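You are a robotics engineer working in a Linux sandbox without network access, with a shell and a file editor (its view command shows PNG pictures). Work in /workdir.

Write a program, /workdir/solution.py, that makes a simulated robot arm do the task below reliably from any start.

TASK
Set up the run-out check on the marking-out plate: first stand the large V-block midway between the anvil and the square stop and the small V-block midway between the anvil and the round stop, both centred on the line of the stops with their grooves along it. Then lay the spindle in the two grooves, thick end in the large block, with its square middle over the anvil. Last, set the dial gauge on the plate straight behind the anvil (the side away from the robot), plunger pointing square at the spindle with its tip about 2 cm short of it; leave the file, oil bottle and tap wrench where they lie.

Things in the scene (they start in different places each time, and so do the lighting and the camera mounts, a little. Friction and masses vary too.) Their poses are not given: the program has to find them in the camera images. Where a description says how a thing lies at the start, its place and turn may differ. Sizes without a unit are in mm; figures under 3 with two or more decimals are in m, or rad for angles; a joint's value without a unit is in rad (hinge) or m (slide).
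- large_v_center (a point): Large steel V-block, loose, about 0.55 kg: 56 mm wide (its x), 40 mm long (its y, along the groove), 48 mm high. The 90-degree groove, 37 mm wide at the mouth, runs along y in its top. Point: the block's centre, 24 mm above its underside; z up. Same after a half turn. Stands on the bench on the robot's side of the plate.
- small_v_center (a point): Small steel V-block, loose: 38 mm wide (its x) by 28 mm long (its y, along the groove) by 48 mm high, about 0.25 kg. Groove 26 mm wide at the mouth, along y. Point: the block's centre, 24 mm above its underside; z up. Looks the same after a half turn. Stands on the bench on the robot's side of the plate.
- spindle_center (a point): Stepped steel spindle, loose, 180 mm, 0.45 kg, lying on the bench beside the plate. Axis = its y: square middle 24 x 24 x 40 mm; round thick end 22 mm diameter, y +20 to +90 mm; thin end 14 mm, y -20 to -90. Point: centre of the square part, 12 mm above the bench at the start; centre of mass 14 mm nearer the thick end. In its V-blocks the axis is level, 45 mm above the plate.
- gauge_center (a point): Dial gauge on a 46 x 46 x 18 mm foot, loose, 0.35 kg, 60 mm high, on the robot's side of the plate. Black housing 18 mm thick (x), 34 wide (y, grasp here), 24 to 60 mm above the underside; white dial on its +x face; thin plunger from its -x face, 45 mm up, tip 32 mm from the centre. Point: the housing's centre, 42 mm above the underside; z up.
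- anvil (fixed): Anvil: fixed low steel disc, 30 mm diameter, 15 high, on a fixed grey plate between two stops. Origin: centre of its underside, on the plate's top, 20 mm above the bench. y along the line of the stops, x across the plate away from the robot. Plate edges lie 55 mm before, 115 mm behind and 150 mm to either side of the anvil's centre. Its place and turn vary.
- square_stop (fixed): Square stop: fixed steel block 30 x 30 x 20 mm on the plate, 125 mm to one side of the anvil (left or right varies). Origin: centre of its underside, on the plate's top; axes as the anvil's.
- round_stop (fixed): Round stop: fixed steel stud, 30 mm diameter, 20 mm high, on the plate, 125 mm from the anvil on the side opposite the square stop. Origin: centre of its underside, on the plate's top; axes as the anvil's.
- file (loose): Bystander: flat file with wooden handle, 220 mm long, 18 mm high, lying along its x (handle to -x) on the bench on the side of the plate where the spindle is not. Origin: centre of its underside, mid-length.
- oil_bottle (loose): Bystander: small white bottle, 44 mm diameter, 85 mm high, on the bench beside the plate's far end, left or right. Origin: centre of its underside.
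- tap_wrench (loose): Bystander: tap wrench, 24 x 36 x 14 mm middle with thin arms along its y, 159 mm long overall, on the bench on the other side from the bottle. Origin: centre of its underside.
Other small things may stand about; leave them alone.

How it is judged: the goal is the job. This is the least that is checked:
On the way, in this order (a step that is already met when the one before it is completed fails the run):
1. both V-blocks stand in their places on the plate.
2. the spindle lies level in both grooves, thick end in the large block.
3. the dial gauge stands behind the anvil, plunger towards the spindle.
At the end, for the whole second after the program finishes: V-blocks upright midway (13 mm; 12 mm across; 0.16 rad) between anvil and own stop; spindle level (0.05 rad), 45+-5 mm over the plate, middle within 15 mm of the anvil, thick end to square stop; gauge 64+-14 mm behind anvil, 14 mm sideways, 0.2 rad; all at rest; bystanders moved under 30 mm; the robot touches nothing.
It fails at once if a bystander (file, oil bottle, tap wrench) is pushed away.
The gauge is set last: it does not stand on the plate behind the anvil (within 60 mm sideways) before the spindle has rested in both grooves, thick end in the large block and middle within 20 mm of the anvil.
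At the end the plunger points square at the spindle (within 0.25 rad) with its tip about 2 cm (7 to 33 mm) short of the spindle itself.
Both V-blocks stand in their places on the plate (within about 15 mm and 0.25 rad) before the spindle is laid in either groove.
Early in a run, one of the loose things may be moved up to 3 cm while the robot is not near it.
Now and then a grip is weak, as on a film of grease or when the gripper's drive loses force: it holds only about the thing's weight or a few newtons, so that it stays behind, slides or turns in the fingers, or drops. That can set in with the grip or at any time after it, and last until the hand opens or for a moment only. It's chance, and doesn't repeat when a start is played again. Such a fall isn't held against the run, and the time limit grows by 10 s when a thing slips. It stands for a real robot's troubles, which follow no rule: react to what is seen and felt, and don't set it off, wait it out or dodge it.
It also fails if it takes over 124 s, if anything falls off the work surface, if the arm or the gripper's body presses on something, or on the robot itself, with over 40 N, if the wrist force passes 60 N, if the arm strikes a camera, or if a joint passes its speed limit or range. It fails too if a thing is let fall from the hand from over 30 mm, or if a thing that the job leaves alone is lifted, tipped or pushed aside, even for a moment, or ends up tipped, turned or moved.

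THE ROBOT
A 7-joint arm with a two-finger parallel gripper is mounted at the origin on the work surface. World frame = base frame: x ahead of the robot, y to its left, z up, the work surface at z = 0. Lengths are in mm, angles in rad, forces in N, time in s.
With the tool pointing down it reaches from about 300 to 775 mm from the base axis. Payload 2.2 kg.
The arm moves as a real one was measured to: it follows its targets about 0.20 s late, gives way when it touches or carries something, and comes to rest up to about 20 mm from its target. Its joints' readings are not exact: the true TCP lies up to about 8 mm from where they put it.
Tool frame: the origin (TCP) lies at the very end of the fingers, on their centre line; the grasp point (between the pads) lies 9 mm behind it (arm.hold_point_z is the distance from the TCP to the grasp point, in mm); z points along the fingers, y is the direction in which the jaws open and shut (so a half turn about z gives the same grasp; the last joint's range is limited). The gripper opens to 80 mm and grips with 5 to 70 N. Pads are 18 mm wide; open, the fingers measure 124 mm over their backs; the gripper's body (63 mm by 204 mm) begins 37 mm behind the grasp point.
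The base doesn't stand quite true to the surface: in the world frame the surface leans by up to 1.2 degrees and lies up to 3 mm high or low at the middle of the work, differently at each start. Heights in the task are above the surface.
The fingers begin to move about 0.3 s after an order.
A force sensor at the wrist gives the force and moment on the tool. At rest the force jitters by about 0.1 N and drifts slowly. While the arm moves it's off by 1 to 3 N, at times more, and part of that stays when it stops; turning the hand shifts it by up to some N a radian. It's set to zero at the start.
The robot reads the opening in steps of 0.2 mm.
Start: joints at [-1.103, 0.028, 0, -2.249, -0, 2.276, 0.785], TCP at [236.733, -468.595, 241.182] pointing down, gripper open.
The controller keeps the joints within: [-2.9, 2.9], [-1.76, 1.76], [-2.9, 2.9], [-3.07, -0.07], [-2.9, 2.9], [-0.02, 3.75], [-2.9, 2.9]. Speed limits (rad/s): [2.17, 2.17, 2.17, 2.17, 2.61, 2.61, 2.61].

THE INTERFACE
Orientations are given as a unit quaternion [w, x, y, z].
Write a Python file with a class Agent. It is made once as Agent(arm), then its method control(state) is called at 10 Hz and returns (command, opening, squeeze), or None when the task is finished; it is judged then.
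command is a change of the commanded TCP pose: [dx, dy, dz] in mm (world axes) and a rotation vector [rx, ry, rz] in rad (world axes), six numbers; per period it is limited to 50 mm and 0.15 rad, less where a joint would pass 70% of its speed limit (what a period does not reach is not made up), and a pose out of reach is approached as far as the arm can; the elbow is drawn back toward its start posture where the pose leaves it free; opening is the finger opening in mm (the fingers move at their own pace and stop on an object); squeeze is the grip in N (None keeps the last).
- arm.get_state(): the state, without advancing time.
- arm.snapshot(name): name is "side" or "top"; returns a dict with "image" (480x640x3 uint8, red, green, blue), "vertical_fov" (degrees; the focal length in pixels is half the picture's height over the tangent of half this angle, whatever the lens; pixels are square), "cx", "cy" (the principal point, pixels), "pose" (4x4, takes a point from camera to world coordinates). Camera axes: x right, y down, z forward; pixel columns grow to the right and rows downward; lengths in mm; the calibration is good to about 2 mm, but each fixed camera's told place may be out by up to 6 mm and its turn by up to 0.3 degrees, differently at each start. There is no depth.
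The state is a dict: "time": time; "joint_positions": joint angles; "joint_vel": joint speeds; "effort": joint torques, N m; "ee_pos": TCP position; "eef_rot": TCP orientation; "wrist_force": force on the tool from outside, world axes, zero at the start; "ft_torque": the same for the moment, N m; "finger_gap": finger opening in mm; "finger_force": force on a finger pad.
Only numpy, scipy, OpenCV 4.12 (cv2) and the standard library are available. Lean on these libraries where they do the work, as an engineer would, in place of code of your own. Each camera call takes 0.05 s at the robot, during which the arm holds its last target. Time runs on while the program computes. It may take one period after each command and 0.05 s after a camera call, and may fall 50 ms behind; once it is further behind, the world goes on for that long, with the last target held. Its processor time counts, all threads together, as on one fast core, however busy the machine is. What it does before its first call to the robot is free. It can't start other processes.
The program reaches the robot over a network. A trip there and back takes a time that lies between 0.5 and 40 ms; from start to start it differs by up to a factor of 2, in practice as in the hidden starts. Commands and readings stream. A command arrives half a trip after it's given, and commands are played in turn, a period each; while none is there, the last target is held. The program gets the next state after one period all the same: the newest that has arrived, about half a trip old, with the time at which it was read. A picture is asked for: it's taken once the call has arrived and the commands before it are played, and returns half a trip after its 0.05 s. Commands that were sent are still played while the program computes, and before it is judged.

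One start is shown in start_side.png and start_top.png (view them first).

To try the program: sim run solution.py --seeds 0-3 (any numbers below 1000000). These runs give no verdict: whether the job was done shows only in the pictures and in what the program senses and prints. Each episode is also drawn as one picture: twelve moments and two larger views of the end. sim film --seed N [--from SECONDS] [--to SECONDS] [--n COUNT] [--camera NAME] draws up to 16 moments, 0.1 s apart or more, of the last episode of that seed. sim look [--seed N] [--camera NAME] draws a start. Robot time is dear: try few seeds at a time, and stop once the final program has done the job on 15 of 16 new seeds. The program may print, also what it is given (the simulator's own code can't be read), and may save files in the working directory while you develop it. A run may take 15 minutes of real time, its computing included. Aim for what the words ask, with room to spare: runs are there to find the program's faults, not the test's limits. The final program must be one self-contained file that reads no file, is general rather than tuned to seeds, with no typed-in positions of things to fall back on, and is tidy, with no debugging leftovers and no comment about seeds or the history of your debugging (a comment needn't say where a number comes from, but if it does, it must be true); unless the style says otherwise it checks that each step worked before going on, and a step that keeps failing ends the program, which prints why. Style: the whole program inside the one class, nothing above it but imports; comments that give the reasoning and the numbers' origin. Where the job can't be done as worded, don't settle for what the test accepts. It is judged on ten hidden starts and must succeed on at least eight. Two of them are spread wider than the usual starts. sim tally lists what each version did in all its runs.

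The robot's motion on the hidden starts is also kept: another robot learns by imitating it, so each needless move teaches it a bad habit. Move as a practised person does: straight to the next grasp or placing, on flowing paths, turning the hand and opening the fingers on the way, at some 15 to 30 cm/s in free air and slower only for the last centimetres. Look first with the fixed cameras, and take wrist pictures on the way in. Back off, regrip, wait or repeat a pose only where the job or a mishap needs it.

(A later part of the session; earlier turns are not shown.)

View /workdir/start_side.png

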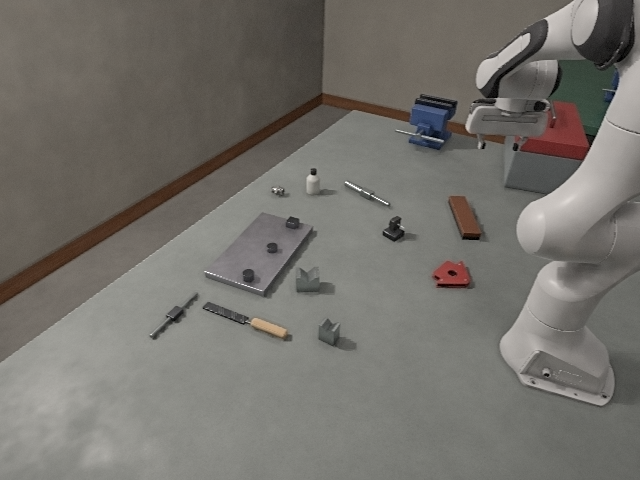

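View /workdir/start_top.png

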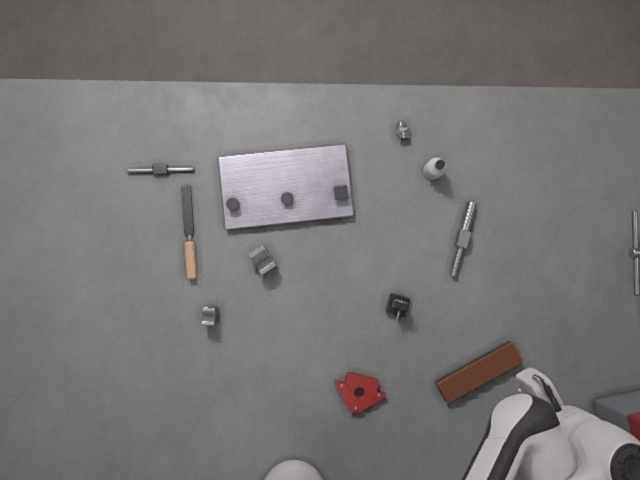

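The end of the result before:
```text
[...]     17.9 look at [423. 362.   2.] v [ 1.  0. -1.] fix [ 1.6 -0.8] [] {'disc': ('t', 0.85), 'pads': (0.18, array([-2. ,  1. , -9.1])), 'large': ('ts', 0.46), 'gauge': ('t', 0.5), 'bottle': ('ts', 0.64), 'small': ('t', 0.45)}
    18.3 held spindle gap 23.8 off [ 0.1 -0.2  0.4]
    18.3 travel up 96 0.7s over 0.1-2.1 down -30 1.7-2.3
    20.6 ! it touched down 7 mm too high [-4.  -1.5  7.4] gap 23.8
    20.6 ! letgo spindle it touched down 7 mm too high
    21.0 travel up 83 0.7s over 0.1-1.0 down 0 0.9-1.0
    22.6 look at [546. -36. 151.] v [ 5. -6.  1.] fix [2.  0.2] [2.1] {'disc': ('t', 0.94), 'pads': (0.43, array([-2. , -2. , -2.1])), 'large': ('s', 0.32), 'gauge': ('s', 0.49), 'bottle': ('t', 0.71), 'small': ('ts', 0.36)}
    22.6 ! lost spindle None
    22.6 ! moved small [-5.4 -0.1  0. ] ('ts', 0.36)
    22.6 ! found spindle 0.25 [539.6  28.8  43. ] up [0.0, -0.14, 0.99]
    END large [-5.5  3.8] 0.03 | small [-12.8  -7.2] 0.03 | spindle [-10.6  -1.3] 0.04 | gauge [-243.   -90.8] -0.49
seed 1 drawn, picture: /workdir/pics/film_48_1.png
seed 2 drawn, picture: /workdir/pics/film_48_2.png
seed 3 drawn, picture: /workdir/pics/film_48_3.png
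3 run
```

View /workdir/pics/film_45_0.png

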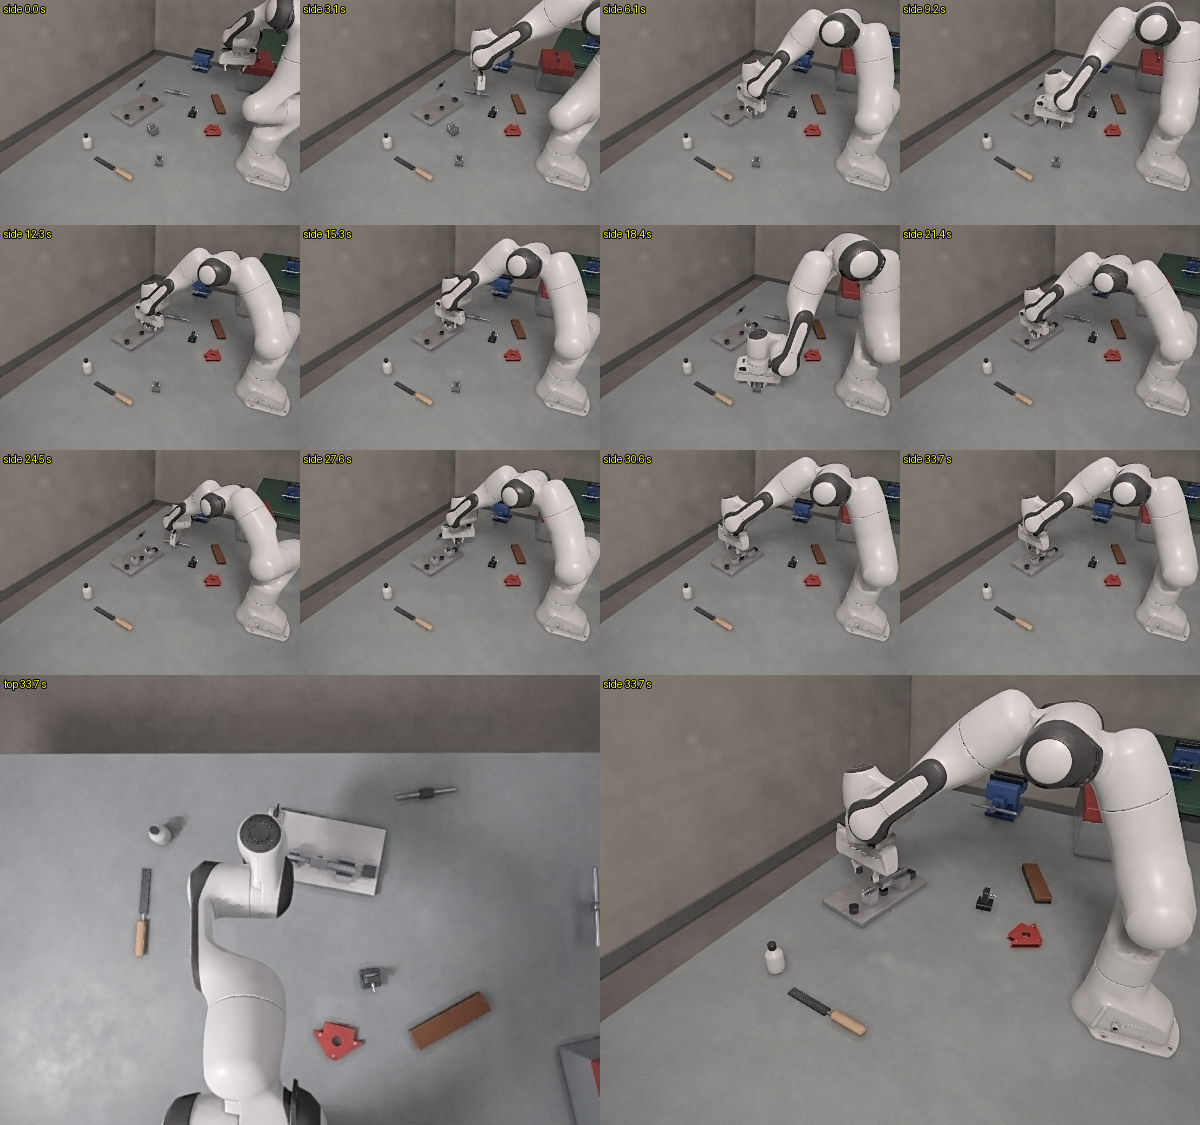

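```bash
cd /workdir; cat > rp.py <<'E'
import pickle,numpy as np,cv2
from solution import *
np.set_printoptions(suppress=True,precision=2,linewidth=200)
class Arm:
    def snapshot(s,n): s.cur=s.q.pop(0); return s.cur[1]
    def get_state(s): return s.cur[2]
arm=Arm(); A=Agent(arm)
def load(k):
    global shots,hands,log,ev,X
    log,shots,ev,X=pickle.load(open('log/r%03d.pkl'%k,'rb')); hands=X['hands']
    A.things={}; A.side_fix=np.zeros(6); A.state=None; A.hand_fixes=[]; A.height_fixes=[]; A.read(log[0][0]); arm.q=list(shots[:2]); A.survey()
    return hands
def views(h):
    i=h[0]; arm.q=list(shots[i:i+2]); V=[A.view('top'),A.view('side')]
    V[0].hand,V[0].fix,V[1].hand,V[1].fix=h[1:5]
    for v,s in zip(V,shots[i:i+2]): v.image=s[1]['image']; v.t=s[2]['time']; v.st=s[2]
    return V
def tile(v,pos,half,S,draw=(),gain=1.3):
    c=A.project(v,pos); half=np.array(half)*np.ones(2); o=np.array([c.real,c.imag])-half
    im=cv2.warpAffine(v.image[:,:,::-1],np.array([[S,0,-S*o[0]],[0,S,-S*o[1]]]),tuple((2*half*S).astype(int)),flags=cv2.INTER_CUBIC)
    im=cv2.convertScaleAbs(im,alpha=gain)
    for name,f in draw:
        p,t,s=A.edges(name,f.rot[None],f.pos,v.eye)
        for q in A.project(v,p[s]): cv2.circle(im,(int(round((q.real-o[0])*S)),int(round((q.imag-o[1])*S))),1,(0,0,255),-1)
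    cv2.putText(im,'%.1f'%v.t,(3,14),0,.5,(0,255,255)); return im
def save(t,n,name='t0'):
    t=t+[t[0]*0]*(-len(t)%n); cv2.imwrite('pics/%s.png'%name,np.vstack([np.hstack(t[i:i+n]) for i in range(0,len(t),n)]))
E
cat > v1.py <<'E'
from rp import *
t=[]
for k,ts in ((4,(8.3,9.7)),(5,(17.9,22.6)),(6,(33.4,39.9))):
    H=load(k)
    for T in ts:
        V=min((views(h) for h in H),key=lambda V:abs(V[1].t-T))
        t+=[tile(v,A.things['plate'].pos,(80,50),6) for v in V]
cv2.imwrite('pics/t0.png',cv2.resize(np.vstack([np.hstack(t[i:i+2]) for i in range(0,12,2)]),None,fx=.6,fy=.6,interpolation=cv2.INTER_AREA))
t=[]
for k in (4,5,6):
    for h in load(k):
        top,side=views(h)
        if h[7] is None: continue
        rot=A.hand_rot(side.hand); tcp=side.hand[:3]-side.fix[:3]+np.r_[h[7][1],0]; gap=h[5]/2
        A.shapes["pads"] = np.concatenate([A.prism(A.rectangle(0, y, 17, 7), "z", -18, 0, 3) for y in (gap + 4, -gap - 4)])
        f=A.best('pads',[side],tcp,rot[None],A.grid(.7,14))
        if f.score>.42:
            print(k,round(side.t,1),tcp.round(),round(f.score,2),(f.pos-tcp)); t.append(tile(side,f.pos,(32,20),7.5,[('pads',f)]))
save(t[:24],4,'t1')
E
python3 v1.py
```

View /workdir/pics/t0.png

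View /workdir/pics/t1.png

```text
4 2.7 [ 470. -230.  235.] 0.56 [ 0.  -1.4  0. ]
4 8.3 [541.  16.  85.] 0.43 [ 0.  -2.1  0. ]
4 9.7 [429.   2. 149.] 0.42 [-2.1 -0.7  0. ]
5 10.9 [502. -93.  26.] 0.5 [ 0. -7.  0.]
5 14.8 [523. 249.  88.] 0.57 [-4.2 -5.6  0. ]
5 15.5 [504. 263.  92.] 0.5 [-4.9 -2.1  0. ]
5 16.2 [516. 253.  87.] 0.51 [-4.9 -4.2  0. ]
5 22.6 [546. -35. 148.] 0.43 [-0.7 -4.9  0. ]
6 2.1 [ 303. -342.  236.] 0.47 [-2.1  3.5  0. ]
6 3.8 [ 368. -239.   34.] 0.49 [-1.4  1.4  0. ]
6 7.7 [ 332. -317.  153.] 0.54 [-0.7  4.9  0. ]
6 8.3 [ 336. -314.  152.] 0.54 [-0.7  6.3  0. ]
6 9.8 [ 380. -169.   31.] 0.47 [-2.8  2.1  0. ]
6 16.7 [374. 212.  35.] 0.52 [-2.8 -5.6  0. ]
6 19.9 [258. 205. 150.] 0.51 [-0.7 -4.2  0. ]
6 24.3 [258. 205. 150.] 0.52 [-2.8 -0.7  0. ]
6 26.5 [376. 213.  32.] 0.49 [-2.1 -4.2  0. ]
6 31.7 [619. 240.  88.] 0.46 [-2.8 -2.1  0. ]
```

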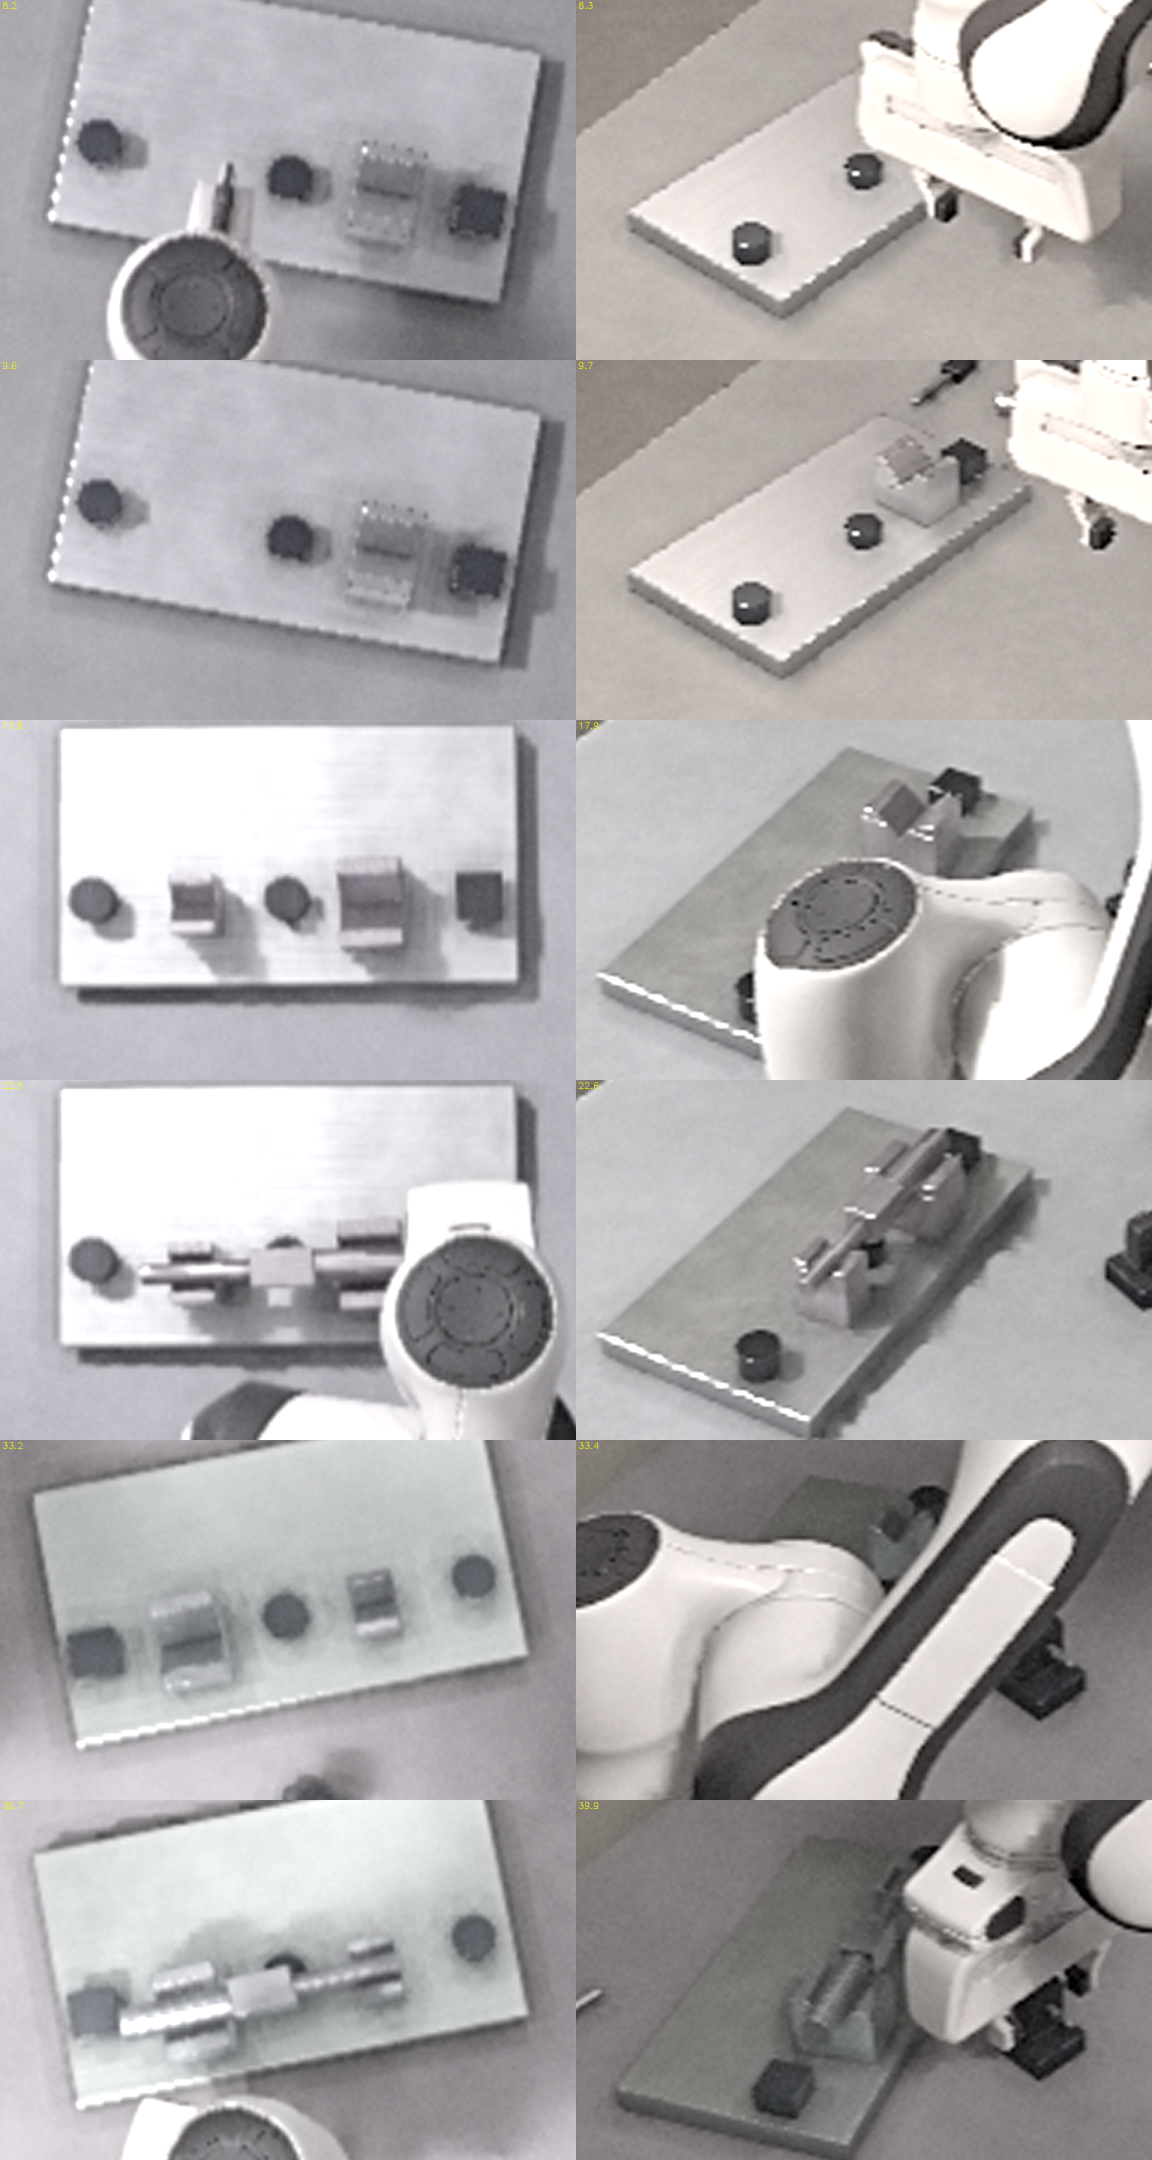

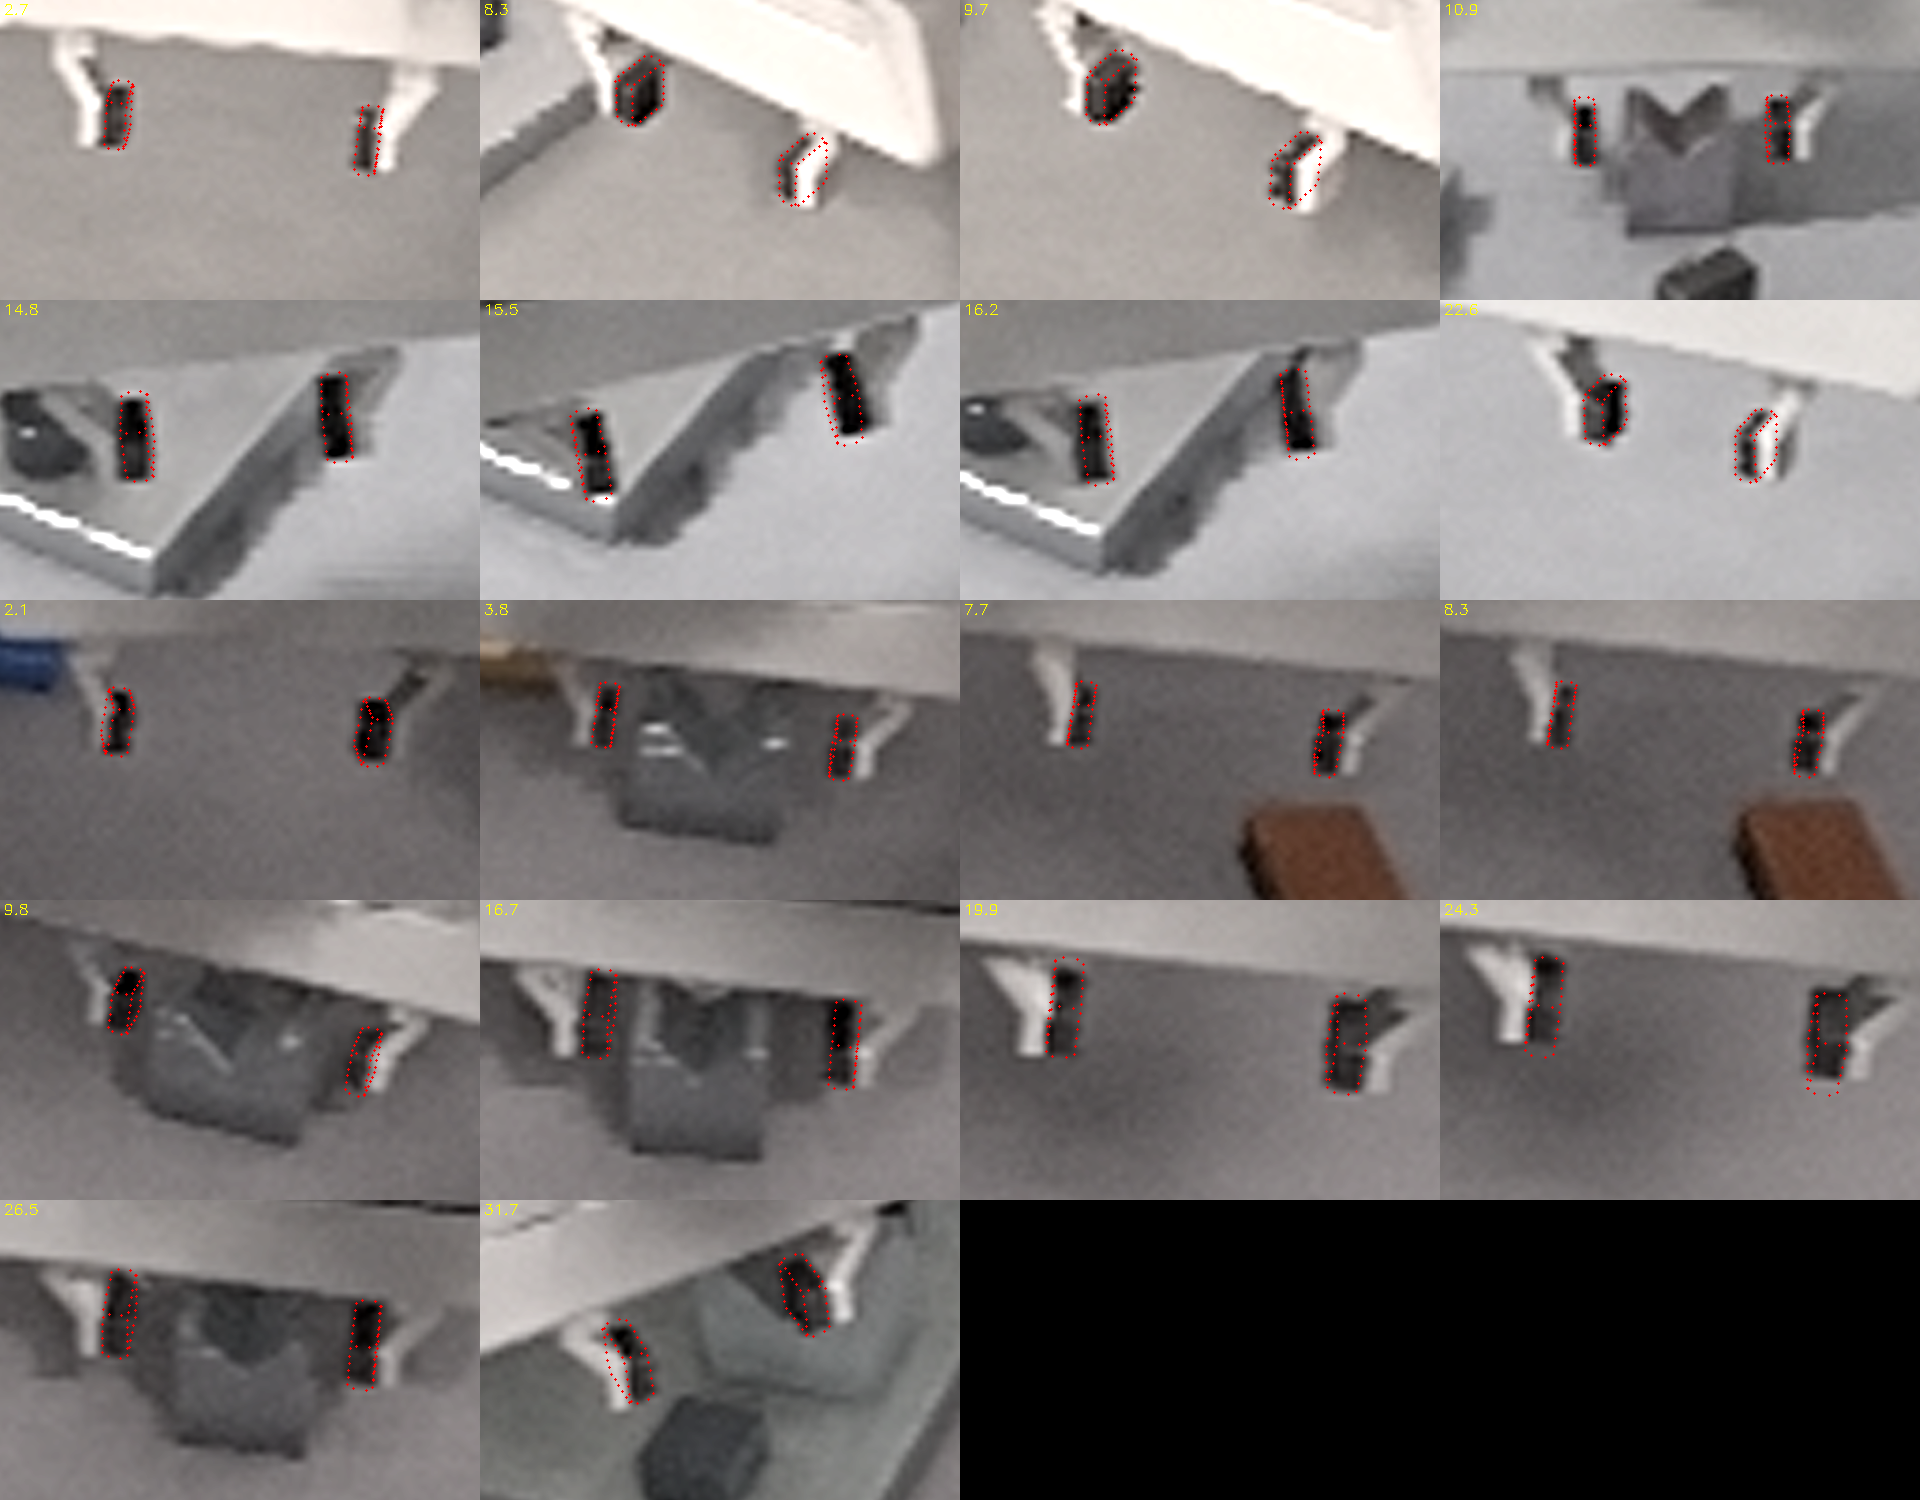

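```bash
cd /workdir; python3 lg.py 6 4 5.6 | cut -c1-200; echo; python3 lg.py 6 16.8 18| cut -c1-200; cat > cal.py <<'E'
from rp import *
import sys
from scipy.optimize import least_squares
D=[];P=[];K=[int(a) for a in sys.argv[1:]]
def pads(gap,w=17,t=7,y=4,h=18,lo=0): return np.concatenate([A.prism(A.rectangle(0, s*(gap/2+y), w, t), "z", -h, -lo, 3) for s in (1,-1)])
for j,k in enumerate(K):
    for h in load(k):
        top,side=views(h)
        rep=top.hand-top.fix; rot=A.hand_rot(rep); disc=top.hand[:3]-290*rot[:,2]
        f=A.refine('disc',[top],A.best('disc',[top],disc,rot[None],A.grid(1.5,12),True))
        if f.score>.7: D.append((j,top,rep,rot,A.project(top,f.pos)))
        rep=side.hand-side.fix; rot=A.hand_rot(rep); A.shapes['pads']=pads(h[5])
        f=A.best('pads',[side],side.hand[:3],rot[None],A.grid(.7,16))
        if f.score>.42: P.append((j,side,rep,rot,f.pos,h[5]))
for par in [(17,7,4,18,0),(16,7,4,17,0),(15,7,4,16,0),(16,6,4,17,0),(16,8,4,17,0),(16,7,3.5,17,0),(16,7,4.5,17,0),(14,7,4,16,0),(14,7,4,15,0)]:
    s=[]
    for j,v,rep,rot,pos,gap in P:
        A.shapes['pads']=pads(gap,*par); s.append(A.best('pads',[v],pos,rot[None],A.grid(.5,8)).score)
    print(par,round(np.mean(s),3))
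def res(p,show=False):
    r=[]
    for j,v,rep,rot,pix in D:
        o=rep[:3]*[1,1,0]; o/=np.linalg.norm(o); q=rep[:3]+p[3+3*j:6+3*j]+p[0]*o+p[1]*np.array([-o[1],o[0],0])-p[2]*rot[:,2]
        r+=list((A.back_project(v,pix,q[2])-q)[:2])
    n=len(r)
    for j,v,rep,rot,pos,gap in P:
        e=(A.project(v,pos)-A.project(v,rep[:3]+p[3+3*j:6+3*j]))*2.2/1.5; r+=[e.real,e.imag]
    if show: print(np.std(r[:n]),np.array(r[n:]).reshape(-1,2).std(0)*1.5,len(P))
    return np.array(r)
o=least_squares(res,np.r_[0,0,293,np.zeros(3*len(K))],loss='soft_l1'); print(o.x[:3],o.x[3:].reshape(-1,3).T); res(o.x,1)
E
python3 cal.py 4 5 6
cat > fr5.py <<'E'
import pickle,sys,numpy as np
np.set_printoptions(suppress=True,precision=2,linewidth=200)
W=np.array([0.08, 0.23, 0.41, 0.31, 0.07, -0.05, -0.05]); XX=[];EE=[];SL=[]
for k in sys.argv[1:]:
    T=pickle.load(open('log/r%03d.pkl'%int(k),'rb'))[3]['track']
    t,rep,aim,want,ff,gain,F=(np.array(c) for c in zip(*T))
    tt=np.c_[t+1e-4,t+.0999].ravel()
    def lag(U):
        uu=np.stack([np.r_[U[:1],U[:-1]],U],1).reshape(-1,U.shape[1]); return np.array([sum(w*np.interp(t-.1*j,tt,c) for j,w in enumerate(W)) for c in uu.T]).T
    b=np.arctan2(want[:,1],want[:,0]); d=np.diff(want,axis=0,prepend=want[:1]); d[gain[:,0]==0]=0
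    out=d[:,0]*np.cos(b)+d[:,1]*np.sin(b); up=d[:,2]; tan=-d[:,0]*np.sin(b)+d[:,1]*np.cos(b)
    m=np.c_[out,up,out-up,tan]; s=np.zeros(4); S=[]; l=np.zeros(3); L=[]
    for x in m: s=s+(np.sign(x)-s)*(1-np.exp(-abs(x)/8)); S.append(s); l=l+.25*(x[[0,1,3]]-l); L.append(l)
    S=np.array(S);L=np.array(L); load=(ff>10)*1.; r=np.hypot(want[:,0],want[:,1])
    X=lag(np.c_[out,up,S[:,:3],np.ones(len(t)),L[:,0],L[:,1],load,(r-550)/100,tan,S[:,3]])
    e=rep-lag(aim); b=np.arctan2(rep[:,1],rep[:,0]); dy=rep[:,3]-b
    E=np.c_[e[:,0]*np.cos(b)+e[:,1]*np.sin(b),e[:,2],1000*(e[:,4]*np.cos(dy)+e[:,5]*np.sin(dy)),-e[:,0]*np.sin(b)+e[:,1]*np.cos(b)]
    ok=(np.convolve(gain[:,0]==0,np.ones(5))[:len(t)]==0)&(r<780)
    XX.append(X[ok]);EE.append(E[ok]);SL.append((np.linalg.norm(lag(d[:,:3]),axis=1)<6)[ok])
X=np.vstack(XX);E=np.vstack(EE);SL=np.concatenate(SL); w=np.where(SL,2,1)[:,None]
print('now',np.sqrt((E**2).mean(0)),np.sqrt((E[SL]**2).mean(0)))
for cols in ([0,1,2,3,4,5],[0,1,2,3,4,5,8],[0,1,2,3,4,5,6,8],[0,1,2,3,4,5,6,8,9],range(12)):
    cols=list(cols); c=np.linalg.lstsq(X[:,cols]*w,E*w,rcond=None)[0]; r=E-X[:,cols]@c; print(cols,r.std(0),np.sqrt((r[SL]**2).mean(0))); print(c.T)
E
python3 fr5.py 4 5 6
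```

```text
4.04 [ 367.7 -239.1   31.7] -1.32 ref [ 0.7  0.8 -2.4] trim [-2.6 -0.2  0.9] F [ 1.1  1.2 -0.4] M [ 21 -32   2] op 0 gap 58.4 ff 0.7 cpu 0.00
4.14 [ 367.9 -239.0   31.7] -1.31 ref [ 0.5  0.6 -2.4] trim [-2.6 -0.2  0.9] F [-1.2  1.4  3.6] M [27 17 -2] op 0 gap 55.7 ff 50.0 cpu 0.00
4.24 [ 368.0 -239.1   31.7] -1.32 ref [ 0.4  0.7 -2.4] trim [-2.5 -0.2  1.2] F [-1.6  1.4  4.4] M [35 21  0] op 0 gap 55.7 ff 50.0 cpu 0.01
4.34 [ 368.1 -239.1   31.7] -1.32 ref [ 0.3  0.7 -0.1] trim [-2.3 -0.3  1.4] F [-1.8  1.0  4.5] M [27 25  3] op 0 gap 55.7 ff 50.0 cpu 0.00
4.44 [ 368.1 -239.1   31.7] -1.32 ref [ 0.4  1.0 11.2] trim [-2.3 -0.4  1.3] F [ 0.2 -0.3 -0.7] M [-5 -5  1] op 0 gap 55.7 ff 50.0 cpu 0.00
4.54 [ 367.6 -239.1   32.3] -1.33 ref [ 1.8  2.2 28.7] trim [-2.3 -0.4  0.9] F [-0.2  0.0 -5.6] M [ 5 -2  2] op 0 gap 55.7 ff 50.0 cpu 0.00
4.64 [ 366.9 -238.3   37.6] -1.34 ref [ 4.5  4.4 40.1] trim [-2.4 -0.4  0.6] F [-0.3 -0.3 -6.2] M [4 7 1] op 0 gap 55.7 ff 50.0 cpu 0.00
4.74 [ 369.3 -237.4   50.9] -1.34 ref [ 5.5  8.6 35.1] trim [-2.4 -0.4  0.4] F [ 0.3 -0.3 -5.2] M [0 1 0] op 0 gap 55.7 ff 50.0 cpu 0.00
4.84 [ 373.2 -235.5   67.0] -1.34 ref [ 6.8 14.4 19.8] trim [-2.3 -0.5  0.1] F [ 0.3 -0.4 -3.7] M [-7 -4  0] op 0 gap 55.7 ff 50.0 cpu 0.00
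4.94 [ 376.6 -230.8   78.3] -1.33 ref [10.5 20.2  8.5] trim [-2.3 -0.7 -0.3] F [-0.0 -0.7 -3.1] M [-8 -1  0] op 0 gap 55.7 ff 50.0 cpu 0.00
5.04 [ 380.3 -222.4   82.4] -1.32 ref [15.7 25.2  4.4] trim [-2.4 -0.9 -0.6] F [-1.2 -0.4 -3.5] M [-3  7  2] op 0 gap 55.7 ff 50.0 cpu 0.00
5.14 [ 386.5 -211.2   82.6] -1.32 ref [20.3 30.0  4.2] trim [-2.4 -1.0 -0.7] F [-0.1 -1.2 -2.5] M [-12   1   0] op 0 gap 55.7 ff 29.2 cpu 0.00
5.24 [ 395.4 -196.9   83.3] -1.32 ref [0.0 0.0 0.0] trim [-2.4 -1.0 -0.7] F [-0.6  0.2 -0.9] M [-2  0  1] op 80 gap 40.7 ff 0.0 cpu 0.00
5.34 [ 407.6 -180.7   85.9] -1.32 ref [-12.2 -16.3  -2.5] trim [-2.4 -1.0 -0.7] F [0.6 1.1 0.2] M [ 18 -14  -1] op 80 gap 20.6 ff 0.0 cpu 0.00
5.44 [ 412.2 -174.7   87.0] -1.32 ref [-16.7 -22.3  -3.6] trim [-2.4 -1.0 -0.7] F [ 1.5  2.6 -0.1] M [ 32 -17  -1] op 80 gap 3.7 ff 0.0 cpu 0.00
5.54 [ 407.4 -184.3   86.6] -1.33 ref [-12.0 -12.7  -3.3] trim [-2.4 -1.0 -0.7] F [ 0.7 -0.0  0.4] M [ 3 -2 -1] op 80 gap 0.5 ff 0.0 cpu 0.00

16.85 [374.0 212.0  32.9] -1.23 ref [-0.0 -1.0 -1.9] trim [-2.4 -5.3  1.0] F [-0.2  0.0  0.1] M [ 4 -3  0] op 0 gap 47.8 ff 0.0 cpu 0.00
16.95 [374.5 212.0  33.0] -1.23 ref [-0.5 -1.0 -2.0] trim [-2.4 -5.3  1.0] F [-0.1 -0.1  0.1] M [ 5 -3 -1] op 0 gap 38.1 ff 0.8 cpu 0.00
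17.05 [374.5 212.0  33.0] -1.23 ref [-0.5 -1.0 -2.0] trim [-2.1 -5.3  1.4] F [-0.6 -0.3  1.8] M [-3 16  0] op 0 gap 37.7 ff 50.0 cpu 0.01
17.15 [374.5 212.0  33.0] -1.23 ref [-0.5 -1.0  0.4] trim [-1.8 -5.2  1.7] F [-0.2 -0.2  2.0] M [-2 13 -1] op 0 gap 37.9 ff 28.1 cpu 0.00
17.25 [374.5 212.0  33.0] -1.23 ref [ 0.0 -1.3 11.8] trim [-1.6 -5.2  1.6] F [-0.2 -0.1  0.3] M [ 0  8 -1] op 0 gap 37.9 ff 10.4 cpu 0.00
17.35 [374.5 211.6  34.4] -1.24 ref [ 2.9 -2.5 28.1] trim [-1.6 -5.2  1.3] F [-0.0  0.2 -2.7] M [11 -5  0] op 0 gap 37.9 ff 10.3 cpu 0.00
17.45 [375.2 210.3  42.1] -1.24 ref [ 8.5 -4.6 36.0] trim [-1.6 -5.2  1.1] F [-0.7  0.1 -1.7] M [ 4  9 -2] op 0 gap 37.9 ff 10.3 cpu 0.00
17.55 [378.8 209.4  57.4] -1.25 ref [0.0 0.0 0.0] trim [-1.6 -5.2  1.1] F [-0.2  0.7 -1.1] M [ 7  2 -1] op 62 gap 27.5 ff 0.0 cpu 0.00
17.65 [386.3 208.2  74.5] -1.25 ref [ -7.5   1.2 -17.1] trim [-1.6 -5.2  1.1] F [ 0.4 -0.4  1.6] M [ 6 -7  0] op 62 gap 7.6 ff 0.0 cpu 0.00
17.75 [388.6 207.3  80.1] -1.25 ref [ -9.8   2.1 -22.7] trim [-1.6 -5.2  1.1] F [1.3 0.2 1.8] M [ 10 -14  -1] op 62 gap 0.9 ff 0.0 cpu 0.00
17.85 [381.8 206.3  73.8] -1.25 ref [ -3.0   3.1 -16.4] trim [-1.6 -5.2  1.1] F [0.2 0.0 0.0] M [6 3 0] op 62 gap 0.5 ff 0.0 cpu 0.00
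17.95 [377.1 206.3  67.6] -1.25 ref [  1.8   3.1 -10.3] trim [-1.6 -5.2  1.1] F [-0.4  0.1 -0.6] M [ 7 -1 -1] op 62 gap 6.7 ff 0.0 cpu 0.00
(17, 7, 4, 18, 0) 0.5
(16, 7, 4, 17, 0) 0.534
(15, 7, 4, 16, 0) 0.555
(16, 6, 4, 17, 0) 0.516
(16, 8, 4, 17, 0) 0.534
(16, 7, 3.5, 17, 0) 0.543
(16, 7, 4.5, 17, 0) 0.51
(14, 7, 4, 16, 0) 0.561
(14, 7, 4, 15, 0) 0.56
[  2.23   2.24 291.19] [[ 5.27  0.38 -4.02]
 [ 0.95 -2.02  7.62]
 [ 0.49  1.82 -1.57]]
0.6322496458645359 [2.5  1.36] 18
now [ 4.25  4.35 11.85  3.79] [ 4.18  2.77 10.57  3.46]
[0, 1, 2, 3, 4, 5] [3.18 3.89 8.81 2.72] [2.95 2.94 7.28 2.41]
[[-0.02  0.24  0.44 -0.6  -0.74 -1.72]
 [-0.07 -0.11 -0.29 -0.48  0.25 -0.51]
 [ 0.31  0.08 -0.45  0.31 -0.71  7.77]
 [ 0.01  0.06 -0.36 -0.15  0.53 -2.59]]
[0, 1, 2, 3, 4, 5, 8] [3.04 2.5  7.82 2.71] [2.75 2.05 6.6  2.39]
[[ 0.01  0.27  0.68 -0.5  -0.49 -1.03 -2.38]
 [ 0.01 -0.02  0.38 -0.2   0.96  1.42 -6.65]
 [ 0.19 -0.04 -1.37 -0.07 -1.67  5.15  9.07]
 [ 0.02  0.06 -0.3  -0.12  0.59 -2.41 -0.61]]
[0, 1, 2, 3, 4, 5, 6, 8] [3.01 2.44 7.84 2.71] [2.67 1.77 6.35 2.33]
[[-0.08  0.27  0.19 -0.47 -0.64 -0.86  0.2  -2.87]
 [ 0.15 -0.02  1.11 -0.24  1.18  1.16 -0.3  -5.93]
 [ 0.38 -0.04 -0.37 -0.13 -1.37  4.8  -0.41 10.06]
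 [-0.04  0.06 -0.64 -0.1   0.49 -2.29  0.14 -0.95]]
[0, 1, 2, 3, 4, 5, 6, 8, 9] [3.   2.31 7.82 2.7 ] [2.57 1.73 6.32 2.24]
[[-0.03  0.27  0.18 -0.42 -0.64 -0.58  0.14 -3.49  0.7 ]
 [ 0.08 -0.02  1.12 -0.3   1.19  0.81 -0.22 -5.16 -0.87]
 [ 0.44 -0.04 -0.38 -0.08 -1.37  5.08 -0.47  9.45  0.69]
 [-0.    0.06 -0.65 -0.06  0.49 -2.07  0.09 -1.44  0.56]]
[0, 1, 2, 3, 4, 5, 6, 7, 8, 9, 10, 11] [2.81 2.1  7.51 2.47] [2.28 1.84 6.28 1.82]
[[-0.03  0.14  0.19 -1.75 -0.45 -0.11  0.16  0.36 -4.19  0.65  0.04 -0.65]
 [ 0.08 -0.11  1.09 -1.15  1.44  1.15 -0.2   0.26 -5.72 -0.91 -0.    0.07]
 [ 0.46  0.22 -0.26  2.14 -2.12  4.06 -0.53 -0.71 11.12  0.78  0.07 -0.8 ]
 [ 0.01  0.01 -0.46 -0.62 -0.16 -1.65  0.09  0.05 -1.74  0.52 -0.02 -1.24]]
```

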